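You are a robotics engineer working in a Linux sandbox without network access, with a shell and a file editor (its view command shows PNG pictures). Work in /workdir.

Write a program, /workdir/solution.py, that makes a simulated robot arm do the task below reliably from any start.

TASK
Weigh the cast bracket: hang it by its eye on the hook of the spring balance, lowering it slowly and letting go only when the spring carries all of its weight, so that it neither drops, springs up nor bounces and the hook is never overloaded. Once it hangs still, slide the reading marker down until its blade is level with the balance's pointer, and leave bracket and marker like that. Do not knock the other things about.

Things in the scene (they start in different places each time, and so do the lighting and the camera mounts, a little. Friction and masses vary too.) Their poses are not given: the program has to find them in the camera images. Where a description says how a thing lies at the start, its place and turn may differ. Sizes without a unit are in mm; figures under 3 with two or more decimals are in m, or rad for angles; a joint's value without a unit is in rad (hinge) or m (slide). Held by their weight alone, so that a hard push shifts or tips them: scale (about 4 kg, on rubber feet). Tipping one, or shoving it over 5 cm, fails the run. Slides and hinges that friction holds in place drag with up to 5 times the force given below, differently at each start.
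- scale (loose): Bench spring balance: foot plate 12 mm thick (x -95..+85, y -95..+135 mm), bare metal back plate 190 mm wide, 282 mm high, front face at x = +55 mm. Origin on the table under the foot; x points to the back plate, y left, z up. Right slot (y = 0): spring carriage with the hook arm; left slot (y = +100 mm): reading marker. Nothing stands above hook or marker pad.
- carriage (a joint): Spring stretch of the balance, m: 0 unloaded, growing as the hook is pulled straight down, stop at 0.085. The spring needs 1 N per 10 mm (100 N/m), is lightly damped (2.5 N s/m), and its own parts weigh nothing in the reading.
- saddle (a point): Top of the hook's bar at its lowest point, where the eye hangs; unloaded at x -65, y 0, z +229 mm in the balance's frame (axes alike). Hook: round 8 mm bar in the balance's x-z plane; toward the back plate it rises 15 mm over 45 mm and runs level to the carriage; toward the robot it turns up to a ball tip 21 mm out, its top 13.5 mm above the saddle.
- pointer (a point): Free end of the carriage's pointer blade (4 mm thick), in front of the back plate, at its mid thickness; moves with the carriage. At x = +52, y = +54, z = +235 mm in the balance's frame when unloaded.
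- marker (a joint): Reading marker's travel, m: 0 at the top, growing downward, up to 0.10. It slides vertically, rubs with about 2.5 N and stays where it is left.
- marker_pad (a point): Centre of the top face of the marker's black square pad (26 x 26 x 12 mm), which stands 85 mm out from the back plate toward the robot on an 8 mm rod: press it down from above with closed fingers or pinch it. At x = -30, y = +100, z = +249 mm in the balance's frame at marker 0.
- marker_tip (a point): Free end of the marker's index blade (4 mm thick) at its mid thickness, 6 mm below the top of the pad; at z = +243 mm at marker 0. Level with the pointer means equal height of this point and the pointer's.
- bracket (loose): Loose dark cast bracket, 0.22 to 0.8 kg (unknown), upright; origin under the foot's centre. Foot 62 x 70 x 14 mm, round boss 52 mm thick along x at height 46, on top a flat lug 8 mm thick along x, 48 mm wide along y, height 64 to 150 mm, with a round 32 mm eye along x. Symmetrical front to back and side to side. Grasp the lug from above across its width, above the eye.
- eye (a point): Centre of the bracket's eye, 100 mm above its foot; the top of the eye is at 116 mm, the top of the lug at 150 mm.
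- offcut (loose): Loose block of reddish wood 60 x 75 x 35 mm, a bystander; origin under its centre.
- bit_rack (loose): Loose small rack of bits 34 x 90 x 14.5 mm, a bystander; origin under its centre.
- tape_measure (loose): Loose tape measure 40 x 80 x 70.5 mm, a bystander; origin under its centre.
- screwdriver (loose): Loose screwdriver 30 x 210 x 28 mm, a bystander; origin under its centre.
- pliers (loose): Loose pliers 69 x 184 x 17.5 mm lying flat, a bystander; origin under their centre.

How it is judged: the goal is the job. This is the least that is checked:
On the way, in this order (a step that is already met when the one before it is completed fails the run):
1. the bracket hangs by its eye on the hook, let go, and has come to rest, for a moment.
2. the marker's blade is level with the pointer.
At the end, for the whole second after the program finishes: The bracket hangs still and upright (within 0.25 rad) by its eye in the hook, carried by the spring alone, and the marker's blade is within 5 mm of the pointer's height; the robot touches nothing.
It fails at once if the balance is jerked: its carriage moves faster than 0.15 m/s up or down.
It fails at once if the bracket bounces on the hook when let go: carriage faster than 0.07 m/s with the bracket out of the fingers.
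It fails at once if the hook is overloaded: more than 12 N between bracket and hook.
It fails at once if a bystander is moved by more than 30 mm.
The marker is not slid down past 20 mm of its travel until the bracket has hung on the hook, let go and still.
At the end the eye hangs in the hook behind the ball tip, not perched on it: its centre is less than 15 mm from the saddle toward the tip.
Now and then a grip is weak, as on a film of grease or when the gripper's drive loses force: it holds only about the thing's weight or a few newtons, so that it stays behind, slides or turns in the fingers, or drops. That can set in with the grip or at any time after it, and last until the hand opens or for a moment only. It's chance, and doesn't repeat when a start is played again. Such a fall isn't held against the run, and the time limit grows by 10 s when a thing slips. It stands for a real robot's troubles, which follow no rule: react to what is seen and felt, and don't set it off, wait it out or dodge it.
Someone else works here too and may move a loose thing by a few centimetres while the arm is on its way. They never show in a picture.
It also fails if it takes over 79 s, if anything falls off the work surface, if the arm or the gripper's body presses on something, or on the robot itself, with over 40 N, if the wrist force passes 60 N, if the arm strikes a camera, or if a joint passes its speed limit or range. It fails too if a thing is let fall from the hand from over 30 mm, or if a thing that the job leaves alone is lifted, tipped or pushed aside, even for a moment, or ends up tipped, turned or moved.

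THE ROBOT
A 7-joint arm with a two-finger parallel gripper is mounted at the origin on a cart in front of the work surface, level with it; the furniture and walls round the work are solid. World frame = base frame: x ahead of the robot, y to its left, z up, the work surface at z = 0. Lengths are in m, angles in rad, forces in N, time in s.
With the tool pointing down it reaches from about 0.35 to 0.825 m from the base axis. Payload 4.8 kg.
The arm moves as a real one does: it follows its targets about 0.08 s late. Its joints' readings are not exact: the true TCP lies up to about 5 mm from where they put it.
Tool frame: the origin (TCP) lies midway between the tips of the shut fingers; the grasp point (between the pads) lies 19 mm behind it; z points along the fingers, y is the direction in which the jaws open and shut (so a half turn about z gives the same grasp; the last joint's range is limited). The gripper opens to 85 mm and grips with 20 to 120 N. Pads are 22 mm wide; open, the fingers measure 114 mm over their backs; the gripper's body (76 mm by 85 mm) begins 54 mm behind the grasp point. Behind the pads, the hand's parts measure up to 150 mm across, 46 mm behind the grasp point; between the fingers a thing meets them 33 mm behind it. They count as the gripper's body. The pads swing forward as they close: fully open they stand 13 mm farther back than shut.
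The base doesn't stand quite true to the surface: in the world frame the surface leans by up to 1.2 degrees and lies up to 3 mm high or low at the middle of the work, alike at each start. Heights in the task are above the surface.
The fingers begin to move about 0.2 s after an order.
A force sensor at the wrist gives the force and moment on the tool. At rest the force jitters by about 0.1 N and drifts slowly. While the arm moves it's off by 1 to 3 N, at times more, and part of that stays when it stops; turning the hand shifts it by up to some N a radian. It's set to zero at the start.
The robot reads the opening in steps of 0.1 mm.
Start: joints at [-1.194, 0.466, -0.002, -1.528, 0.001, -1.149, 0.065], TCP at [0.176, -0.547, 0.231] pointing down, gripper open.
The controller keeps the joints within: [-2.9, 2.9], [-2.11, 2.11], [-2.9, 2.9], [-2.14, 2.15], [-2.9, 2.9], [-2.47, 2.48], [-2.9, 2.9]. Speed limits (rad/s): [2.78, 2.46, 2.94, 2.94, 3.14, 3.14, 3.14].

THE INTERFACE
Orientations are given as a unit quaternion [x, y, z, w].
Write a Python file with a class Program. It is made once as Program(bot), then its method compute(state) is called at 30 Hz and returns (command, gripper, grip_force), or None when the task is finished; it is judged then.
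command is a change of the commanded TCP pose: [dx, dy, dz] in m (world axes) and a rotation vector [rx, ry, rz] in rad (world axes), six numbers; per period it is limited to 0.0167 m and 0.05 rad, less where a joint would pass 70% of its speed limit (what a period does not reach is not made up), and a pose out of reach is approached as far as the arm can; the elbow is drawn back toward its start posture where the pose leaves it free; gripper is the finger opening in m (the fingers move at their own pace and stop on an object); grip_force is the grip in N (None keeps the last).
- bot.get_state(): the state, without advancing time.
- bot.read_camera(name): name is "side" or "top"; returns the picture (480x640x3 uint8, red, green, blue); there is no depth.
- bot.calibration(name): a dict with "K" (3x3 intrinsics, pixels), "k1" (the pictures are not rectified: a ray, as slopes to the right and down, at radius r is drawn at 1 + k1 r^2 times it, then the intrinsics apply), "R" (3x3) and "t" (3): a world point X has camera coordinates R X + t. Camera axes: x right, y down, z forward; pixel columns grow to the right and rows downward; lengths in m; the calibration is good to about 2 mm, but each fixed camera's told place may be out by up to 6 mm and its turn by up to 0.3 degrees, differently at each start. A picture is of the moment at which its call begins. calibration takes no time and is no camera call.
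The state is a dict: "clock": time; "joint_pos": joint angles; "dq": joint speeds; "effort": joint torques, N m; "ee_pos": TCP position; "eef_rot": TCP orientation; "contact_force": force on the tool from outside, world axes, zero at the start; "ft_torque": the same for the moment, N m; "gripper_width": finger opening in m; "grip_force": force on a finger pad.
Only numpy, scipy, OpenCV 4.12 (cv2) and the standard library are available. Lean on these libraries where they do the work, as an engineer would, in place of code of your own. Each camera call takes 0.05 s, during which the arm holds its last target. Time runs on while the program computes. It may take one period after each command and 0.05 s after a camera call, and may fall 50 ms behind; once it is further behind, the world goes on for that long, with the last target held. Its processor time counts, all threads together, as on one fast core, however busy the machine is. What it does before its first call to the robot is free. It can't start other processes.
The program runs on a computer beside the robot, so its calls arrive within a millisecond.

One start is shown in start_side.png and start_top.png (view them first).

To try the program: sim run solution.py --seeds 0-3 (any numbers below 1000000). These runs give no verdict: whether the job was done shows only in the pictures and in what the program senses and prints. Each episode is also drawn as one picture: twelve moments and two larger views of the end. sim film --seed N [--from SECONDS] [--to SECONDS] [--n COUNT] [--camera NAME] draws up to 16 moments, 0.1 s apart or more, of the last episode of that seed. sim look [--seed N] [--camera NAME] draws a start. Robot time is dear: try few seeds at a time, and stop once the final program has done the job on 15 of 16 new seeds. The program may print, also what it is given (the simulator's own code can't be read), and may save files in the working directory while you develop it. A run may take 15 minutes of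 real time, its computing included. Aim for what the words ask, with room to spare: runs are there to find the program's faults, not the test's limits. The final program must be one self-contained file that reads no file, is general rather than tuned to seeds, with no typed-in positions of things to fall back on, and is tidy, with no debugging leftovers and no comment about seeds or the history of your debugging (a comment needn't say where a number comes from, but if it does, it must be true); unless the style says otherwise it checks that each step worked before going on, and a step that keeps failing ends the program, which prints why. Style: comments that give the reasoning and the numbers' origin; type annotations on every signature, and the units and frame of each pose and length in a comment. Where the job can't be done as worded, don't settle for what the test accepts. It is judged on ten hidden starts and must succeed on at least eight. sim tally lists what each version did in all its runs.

View /workdir/start_side.png

View /workdir/start_top.png

```bash
cd /workdir; ls -la; sim --help; sim run --help; sim look --help; sim film --help; python3 -V; nproc
```

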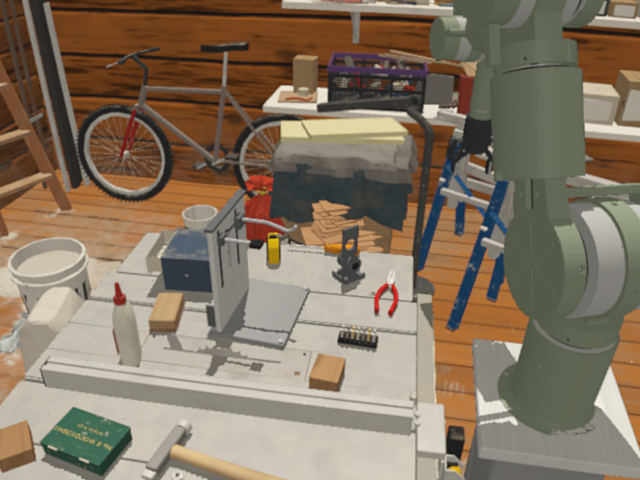

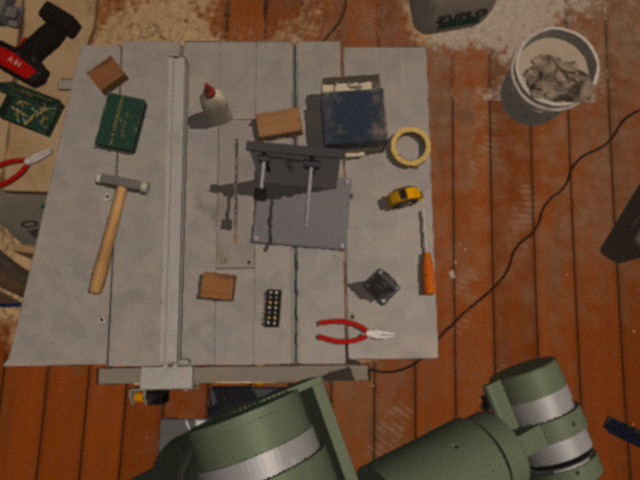

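```text
total 956
drwxr-xr-x  3 agent agent   4096 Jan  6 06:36 .
drwxr-xr-x 23 root  root    4096 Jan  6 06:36 ..
drwxr-xr-x  2 agent agent   4096 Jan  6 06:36 pics
-rw-r--r--  1 agent agent 430454 Jan  1  1970 start_side.png
-rw-r--r--  1 agent agent 528676 Jan  1  1970 start_top.png
usage: sim [-h] {run,look,film,tally} ...

positional arguments:
  {run,look,film,tally}

options:
  -h, --help            show this help message and exit
usage: sim run [-h] [--seeds SEEDS] [--film] program

positional arguments:
  program

options:
  -h, --help     show this help message and exit
  --seeds SEEDS
  --film
usage: sim look [-h] [--seed SEED] [--camera CAMERA]

options:
  -h, --help       show this help message and exit
  --seed SEED
  --camera CAMERA
usage: sim film [-h] [--seed SEED] [--from START] [--to STOP] [--n N]
                [--camera CAMERA]

options:
  -h, --help       show this help message and exit
  --seed SEED
  --from START
  --to STOP
  --n N
  --camera CAMERA
Python 3.13.15
4
```

```bash
cd /workdir; ls pics; for s in 1 2 3; do sim look --seed $s; done; sim look --seed 1 --camera top; ls pics; sim tally
```

```text
picture: /workdir/pics/look_1.png
picture: /workdir/pics/look_2.png
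picture: /workdir/pics/look_3.png
picture: /workdir/pics/look_4.png
look_1.png
look_2.png
look_3.png
look_4.png
no runs yet
```

View /workdir/pics/look_1.png

View /workdir/pics/look_2.png

View /workdir/pics/look_4.png

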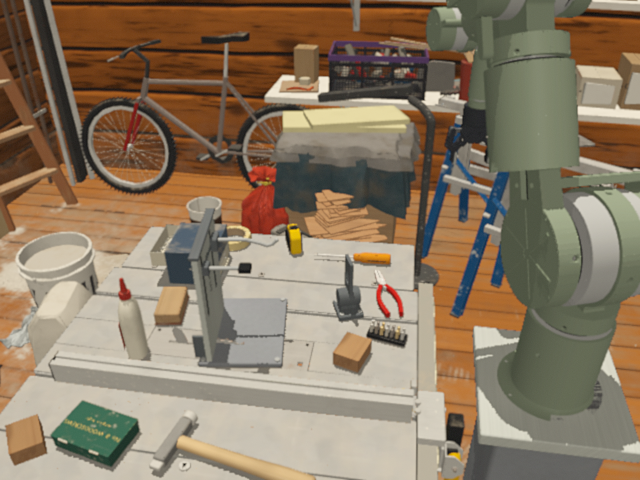

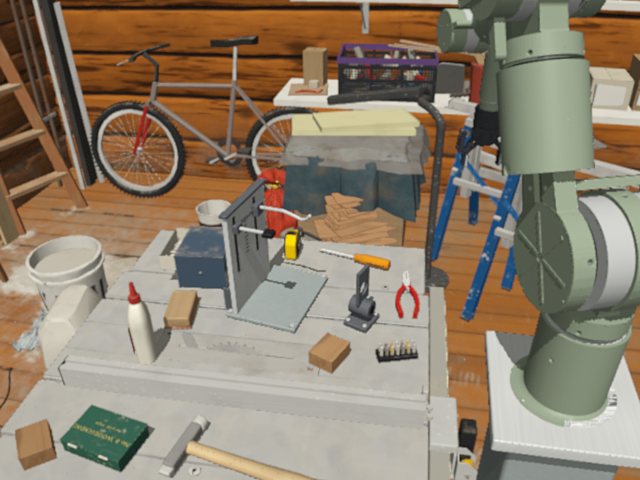

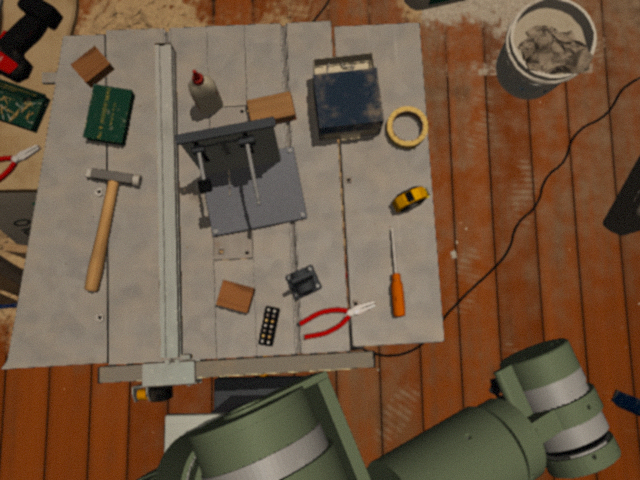

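```bash
cd /workdir; mkdir -p data dev; cat > dev/cap.py <<'E'
import numpy as np, pickle, time, os
class Program:
    def __init__(s,bot):
        s.bot=bot
    def compute(s,state):
        d={'state':state}
        for c in ('side','top'):
            d[c]=[s.bot.read_camera(c) for _ in range(2)]
            d[c+'_cal']=s.bot.calibration(c)
        n='/workdir/data/cap_%d.pkl'%time.time_ns()
        pickle.dump(d,open(n,'wb'))
        print(n)
        print(state, d['side_cal'], d['top_cal'])
        return None
E
sim run dev/cap.py --seeds 0-1; ls data
```

```text
seed 0: ran (1.5 s)
  peaks (forces smoothed over 0.04 s; joint_speed as a share of its limit): {'wrist_N': 0.03, 'joint_speed': 0.0}
  printed:
    /workdir/data/cap_1799217431804221976.pkl
    {'clock': 0.0, 'joint_pos': array([-1.19361832e+00,  4.66209547e-01, -1.51770083e-03, -1.52819049e+00,
            8.59592575e-04, -1.14872598e+00,  6.46173521e-02]), 'dq': array([-8.80134266e-04, -4.08410734e-04, -7.93631797e-04,  2.98288027e-04,
            7.80690956e-04,  1.24959280e-03,  9.39362726e-05]), 'effort': array([ 5.52706226e-01, -9.59126397e+01, -4.06266066e+00,  2.74441737e+01,
           -1.19065526e+00,  3.63835789e-02,  6.35596374e-02]), 'ee_pos': array([ 0.17575059, -0.54696631,  0.23059976]), 'eef_rot': array([ 8.08054770e-01, -5.89106866e-01, -6.19974115e-04, -4.53395787e-04]), 'contact_force': array([0., 0., 0.]), 'ft_torque': array([-0.00331182, -0.00214221, -0.0049815 ]), 'grip_force': 0.0, 'gripper_width': 0.085442} {'K': array([[568.98870546,   0.        , 317.53370621],
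           [  0.        , 568.98870546, 242.60580424],
           [  0.        ,   0.        ,   1.        ]]), 'k1': -0.0684380697995676, 'R': array([[-9.80122997e-01, -1.98390775e-01,  1.10045898e-04],
           [-1.03564734e-01,  5.11174396e-01, -8.53214558e-01],
           [ 1.69213645e-01, -8.36266607e-01, -5.21560069e-01]]), 't': array([0.48239795, 0.30257958, 1.14599438])} {'K': array([[613.2133394 ,   0.        , 322.86820492],
           [  0.        , 613.2133394 , 240.90207069],
           [  0.        ,   0.        ,   1.        ]]), 'k1': 0.044808181160931354, 'R': array([[ 0.0026205 , -0.99999576, -0.00126677],
           [-0.98913623, -0.00240585, -0.14698211],
           [ 0.14697844,  0.00163817, -0.98913834]]), 't': array([-0.18697081,  0.57242199,  1.39369479])}
seed 1: ran (1.5 s)
  peaks (forces smoothed over 0.04 s; joint_speed as a share of its limit): {'wrist_N': 0.03, 'joint_speed': 0.0}
  printed:
    /workdir/data/cap_1799217430708836724.pkl
    {'clock': 0.0, 'joint_pos': array([-1.19360713e+00,  4.66219794e-01, -1.53329433e-03, -1.52820162e+00,
            8.62751192e-04, -1.14869640e+00,  6.45952512e-02]), 'dq': array([-7.37523824e-04, -4.62312728e-05,  1.06699839e-03,  1.14196441e-03,
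            9.03108720e-04,  5.09333271e-04,  3.73336122e-04]), 'effort': array([ 5.61970443e-01, -9.58437051e+01, -4.02952130e+00,  2.75262326e+01,
           -1.12924921e+00,  6.28592859e-02,  6.24803074e-02]), 'ee_pos': array([ 0.17575007, -0.54696867,  0.23059065]), 'eef_rot': array([ 8.08060086e-01, -5.89099579e-01, -6.17613951e-04, -4.49451873e-04]), 'contact_force': array([0., 0., 0.]), 'ft_torque': array([ 0.0049158 , -0.01124712,  0.00332757]), 'grip_force': 0.0, 'gripper_width': 0.085442} {'K': array([[568.98870546,   0.        , 317.53370621],
           [  0.        , 568.98870546, 242.60580424],
           [  0.        ,   0.        ,   1.        ]]), 'k1': -0.0684380697995676, 'R': array([[-0.98333496, -0.18172232,  0.00541836],
           [-0.10193544,  0.52642459, -0.84408904],
           [ 0.15053746, -0.83057459, -0.53617565]]), 't': array([0.48221255, 0.29918995, 1.17289188])} {'K': array([[613.2133394 ,   0.        , 322.86820492],
           [  0.        , 613.2133394 , 240.90207069],
           [  0.        ,   0.        ,   1.        ]]), 'k1': 0.044808181160931354, 'R': array([[-1.91139119e-02, -9.99816912e-01,  8.95148289e-04],
           [-9.92269337e-01,  1.88598013e-02, -1.22661611e-01],
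           [ 1.22622271e-01, -3.23277143e-03, -9.92448149e-01]]), 't': array([-0.19290896,  0.54135059,  1.4019507 ])}
2 run
cap_1799217430708836724.pkl
cap_1799217431804221976.pkl
```

```bash
cd /workdir; sed -i '/print(state/d' dev/cap.py; mv data/cap_1799217431804221976.pkl data/s0.pkl; mv data/cap_1799217430708836724.pkl data/s1.pkl; sim run dev/cap.py --seeds 2-13 > dev/cap.log; python3 - <<'E'
import re,os
t=open('dev/cap.log').read()
for s,f in re.findall(r'seed (\d+):.*?(/workdir/data/cap_\d+.pkl)',t,re.S): os.rename(f,'data/s%s.pkl'%s)
E
ls data; cat > dev/crop.py <<'E'
import pickle,cv2,numpy as np,sys
def crop(s,c,box,z):
    d=pickle.load(open(f'data/s{s}.pkl','rb'))
    im=np.mean(d[c],0).astype(np.uint8)[box[1]:box[3],box[0]:box[2],::-1]
    return cv2.resize(im,None,fx=z,fy=z,interpolation=cv2.INTER_CUBIC)
for c,box in (('side',(170,170,430,390)),('top',(160,100,420,340))):
    for k in range(3):
        ims=[crop(s,c,box,3) for s in range(4*k,4*k+4)]
        cv2.imwrite(f'pics/c_{c}{k}.png',np.vstack([np.hstack(ims[:2]),np.hstack(ims[2:])]))
E
python3 dev/crop.py; sim tally
```

View /workdir/pics/c_side0.png

View /workdir/pics/c_top0.png

```text
s0.pkl
s1.pkl
s10.pkl
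s11.pkl
s12.pkl
s13.pkl
s2.pkl
s3.pkl
s4.pkl
s5.pkl
s6.pkl
s7.pkl
s8.pkl
s9.pkl
version 1, dev/cap.py: 2 runs, on seeds 0-1; peak wrist force 0 N, highest fall 0 mm, largest shift of a thing to be left alone 0 mm
version 2, dev/cap.py: 12 runs, on seeds 2-13; peak wrist force 0 N, highest fall 0 mm, largest shift of a thing to be left alone 0 mm
The program as it stands hasn't run.
```

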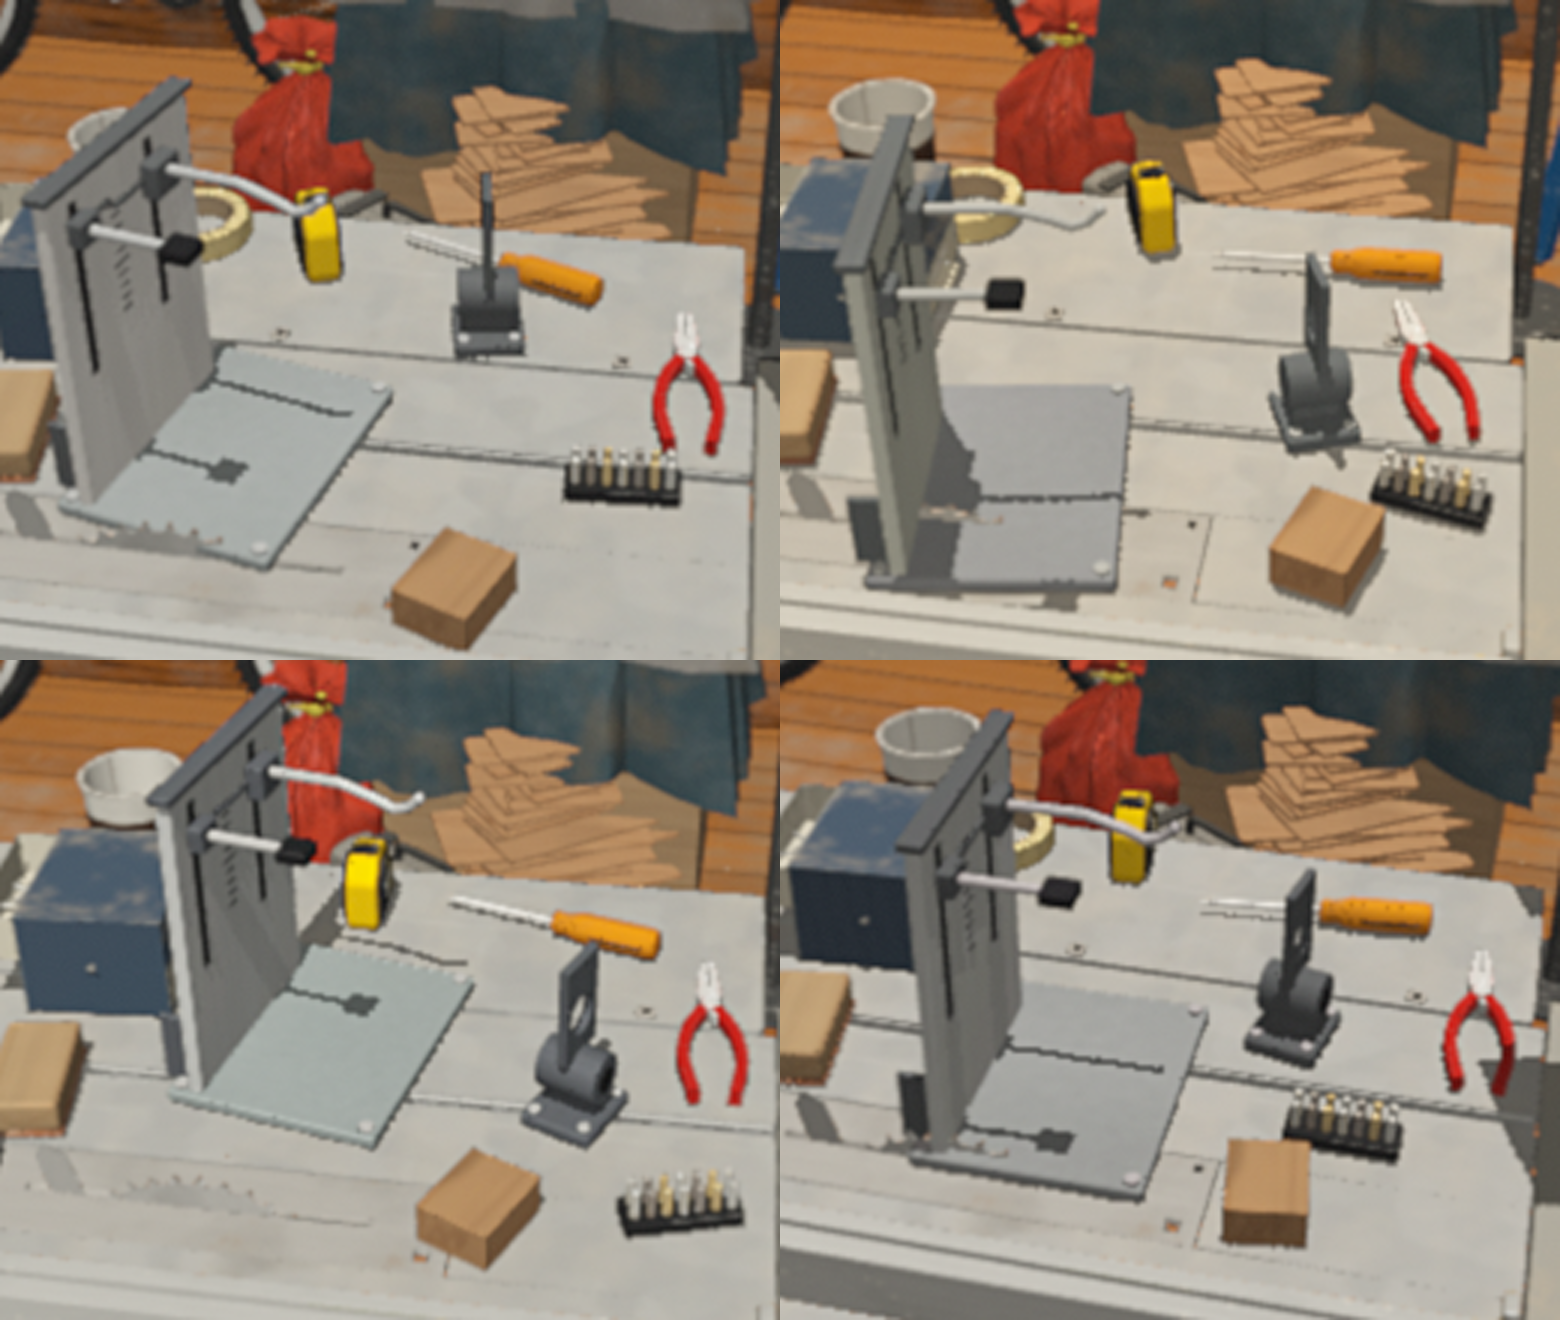

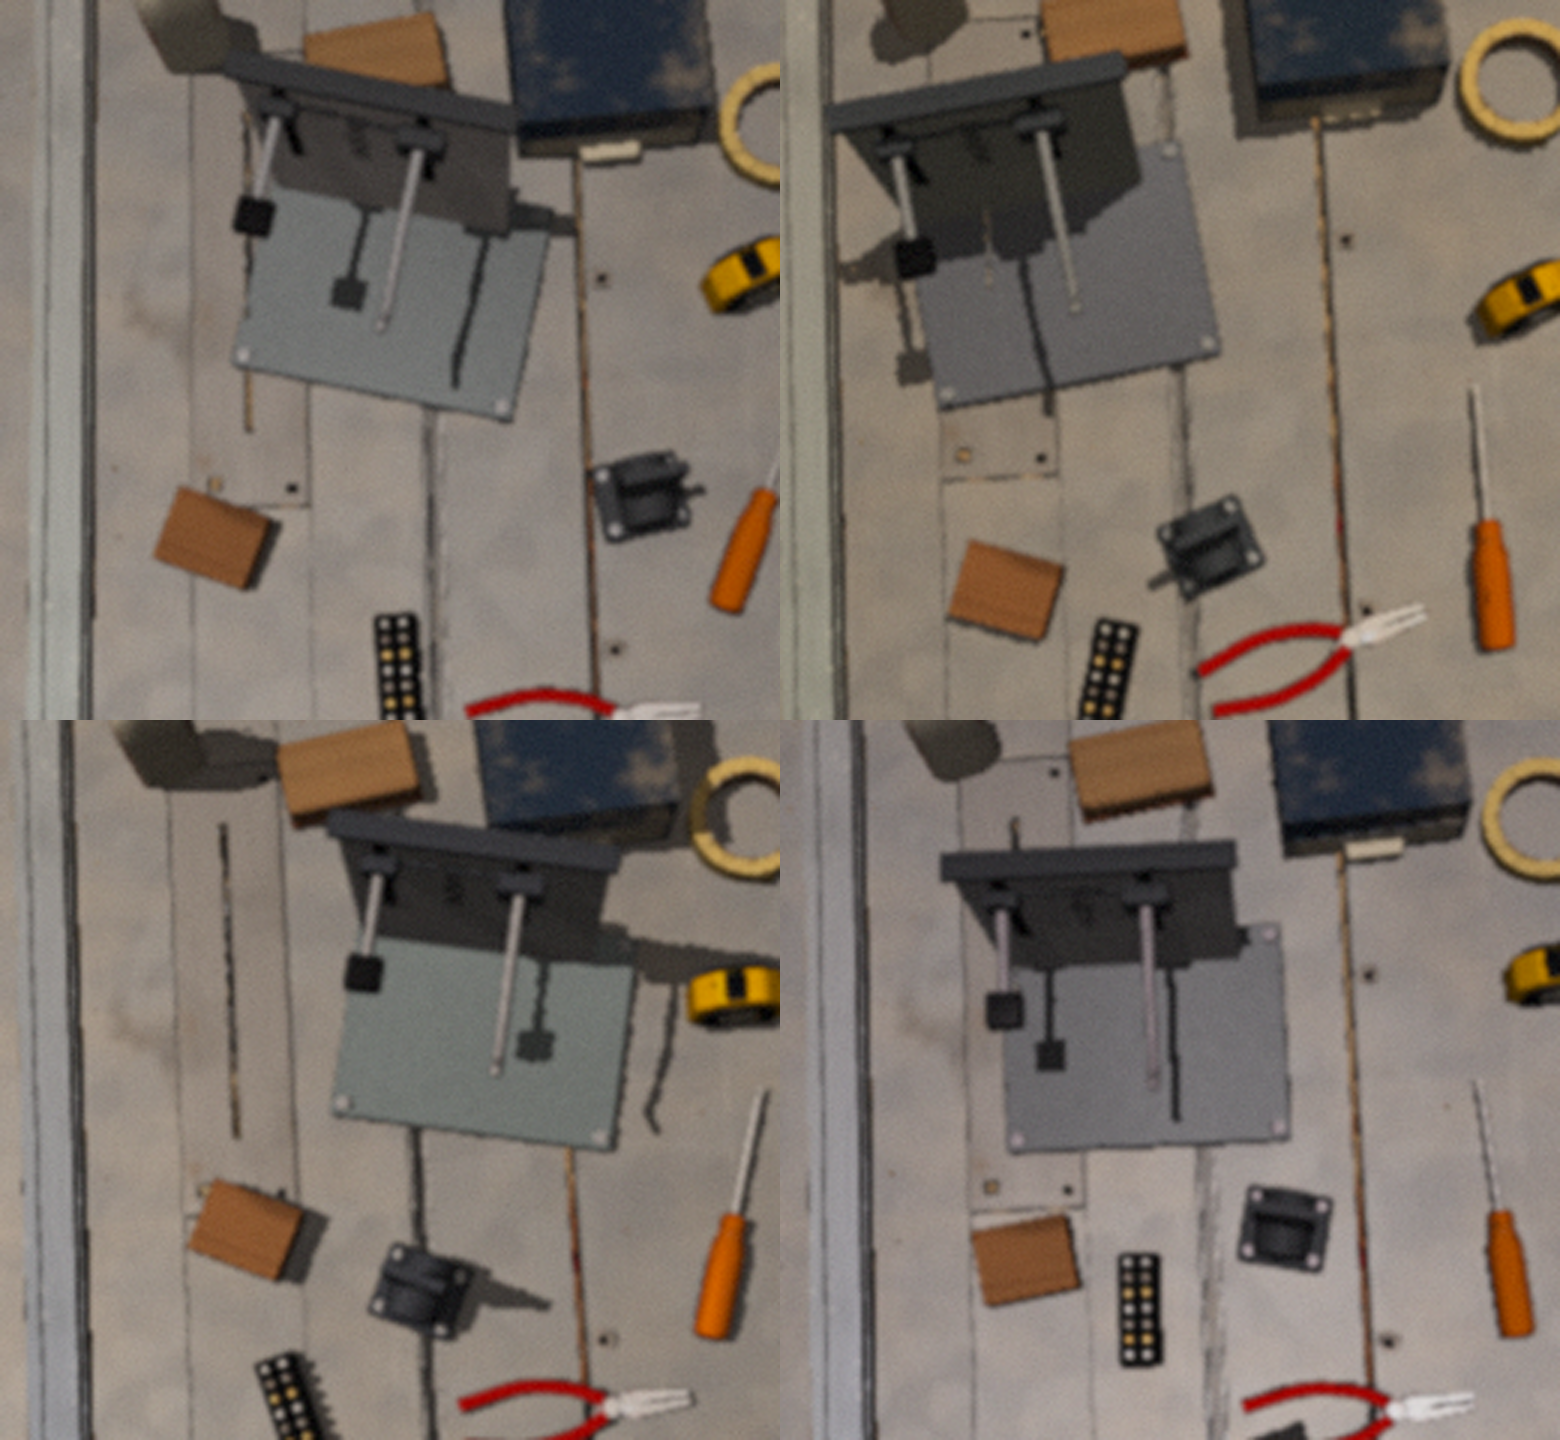

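View /workdir/pics/c_side1.png

View /workdir/pics/c_top1.png

View /workdir/pics/c_side2.png

View /workdir/pics/c_top2.png

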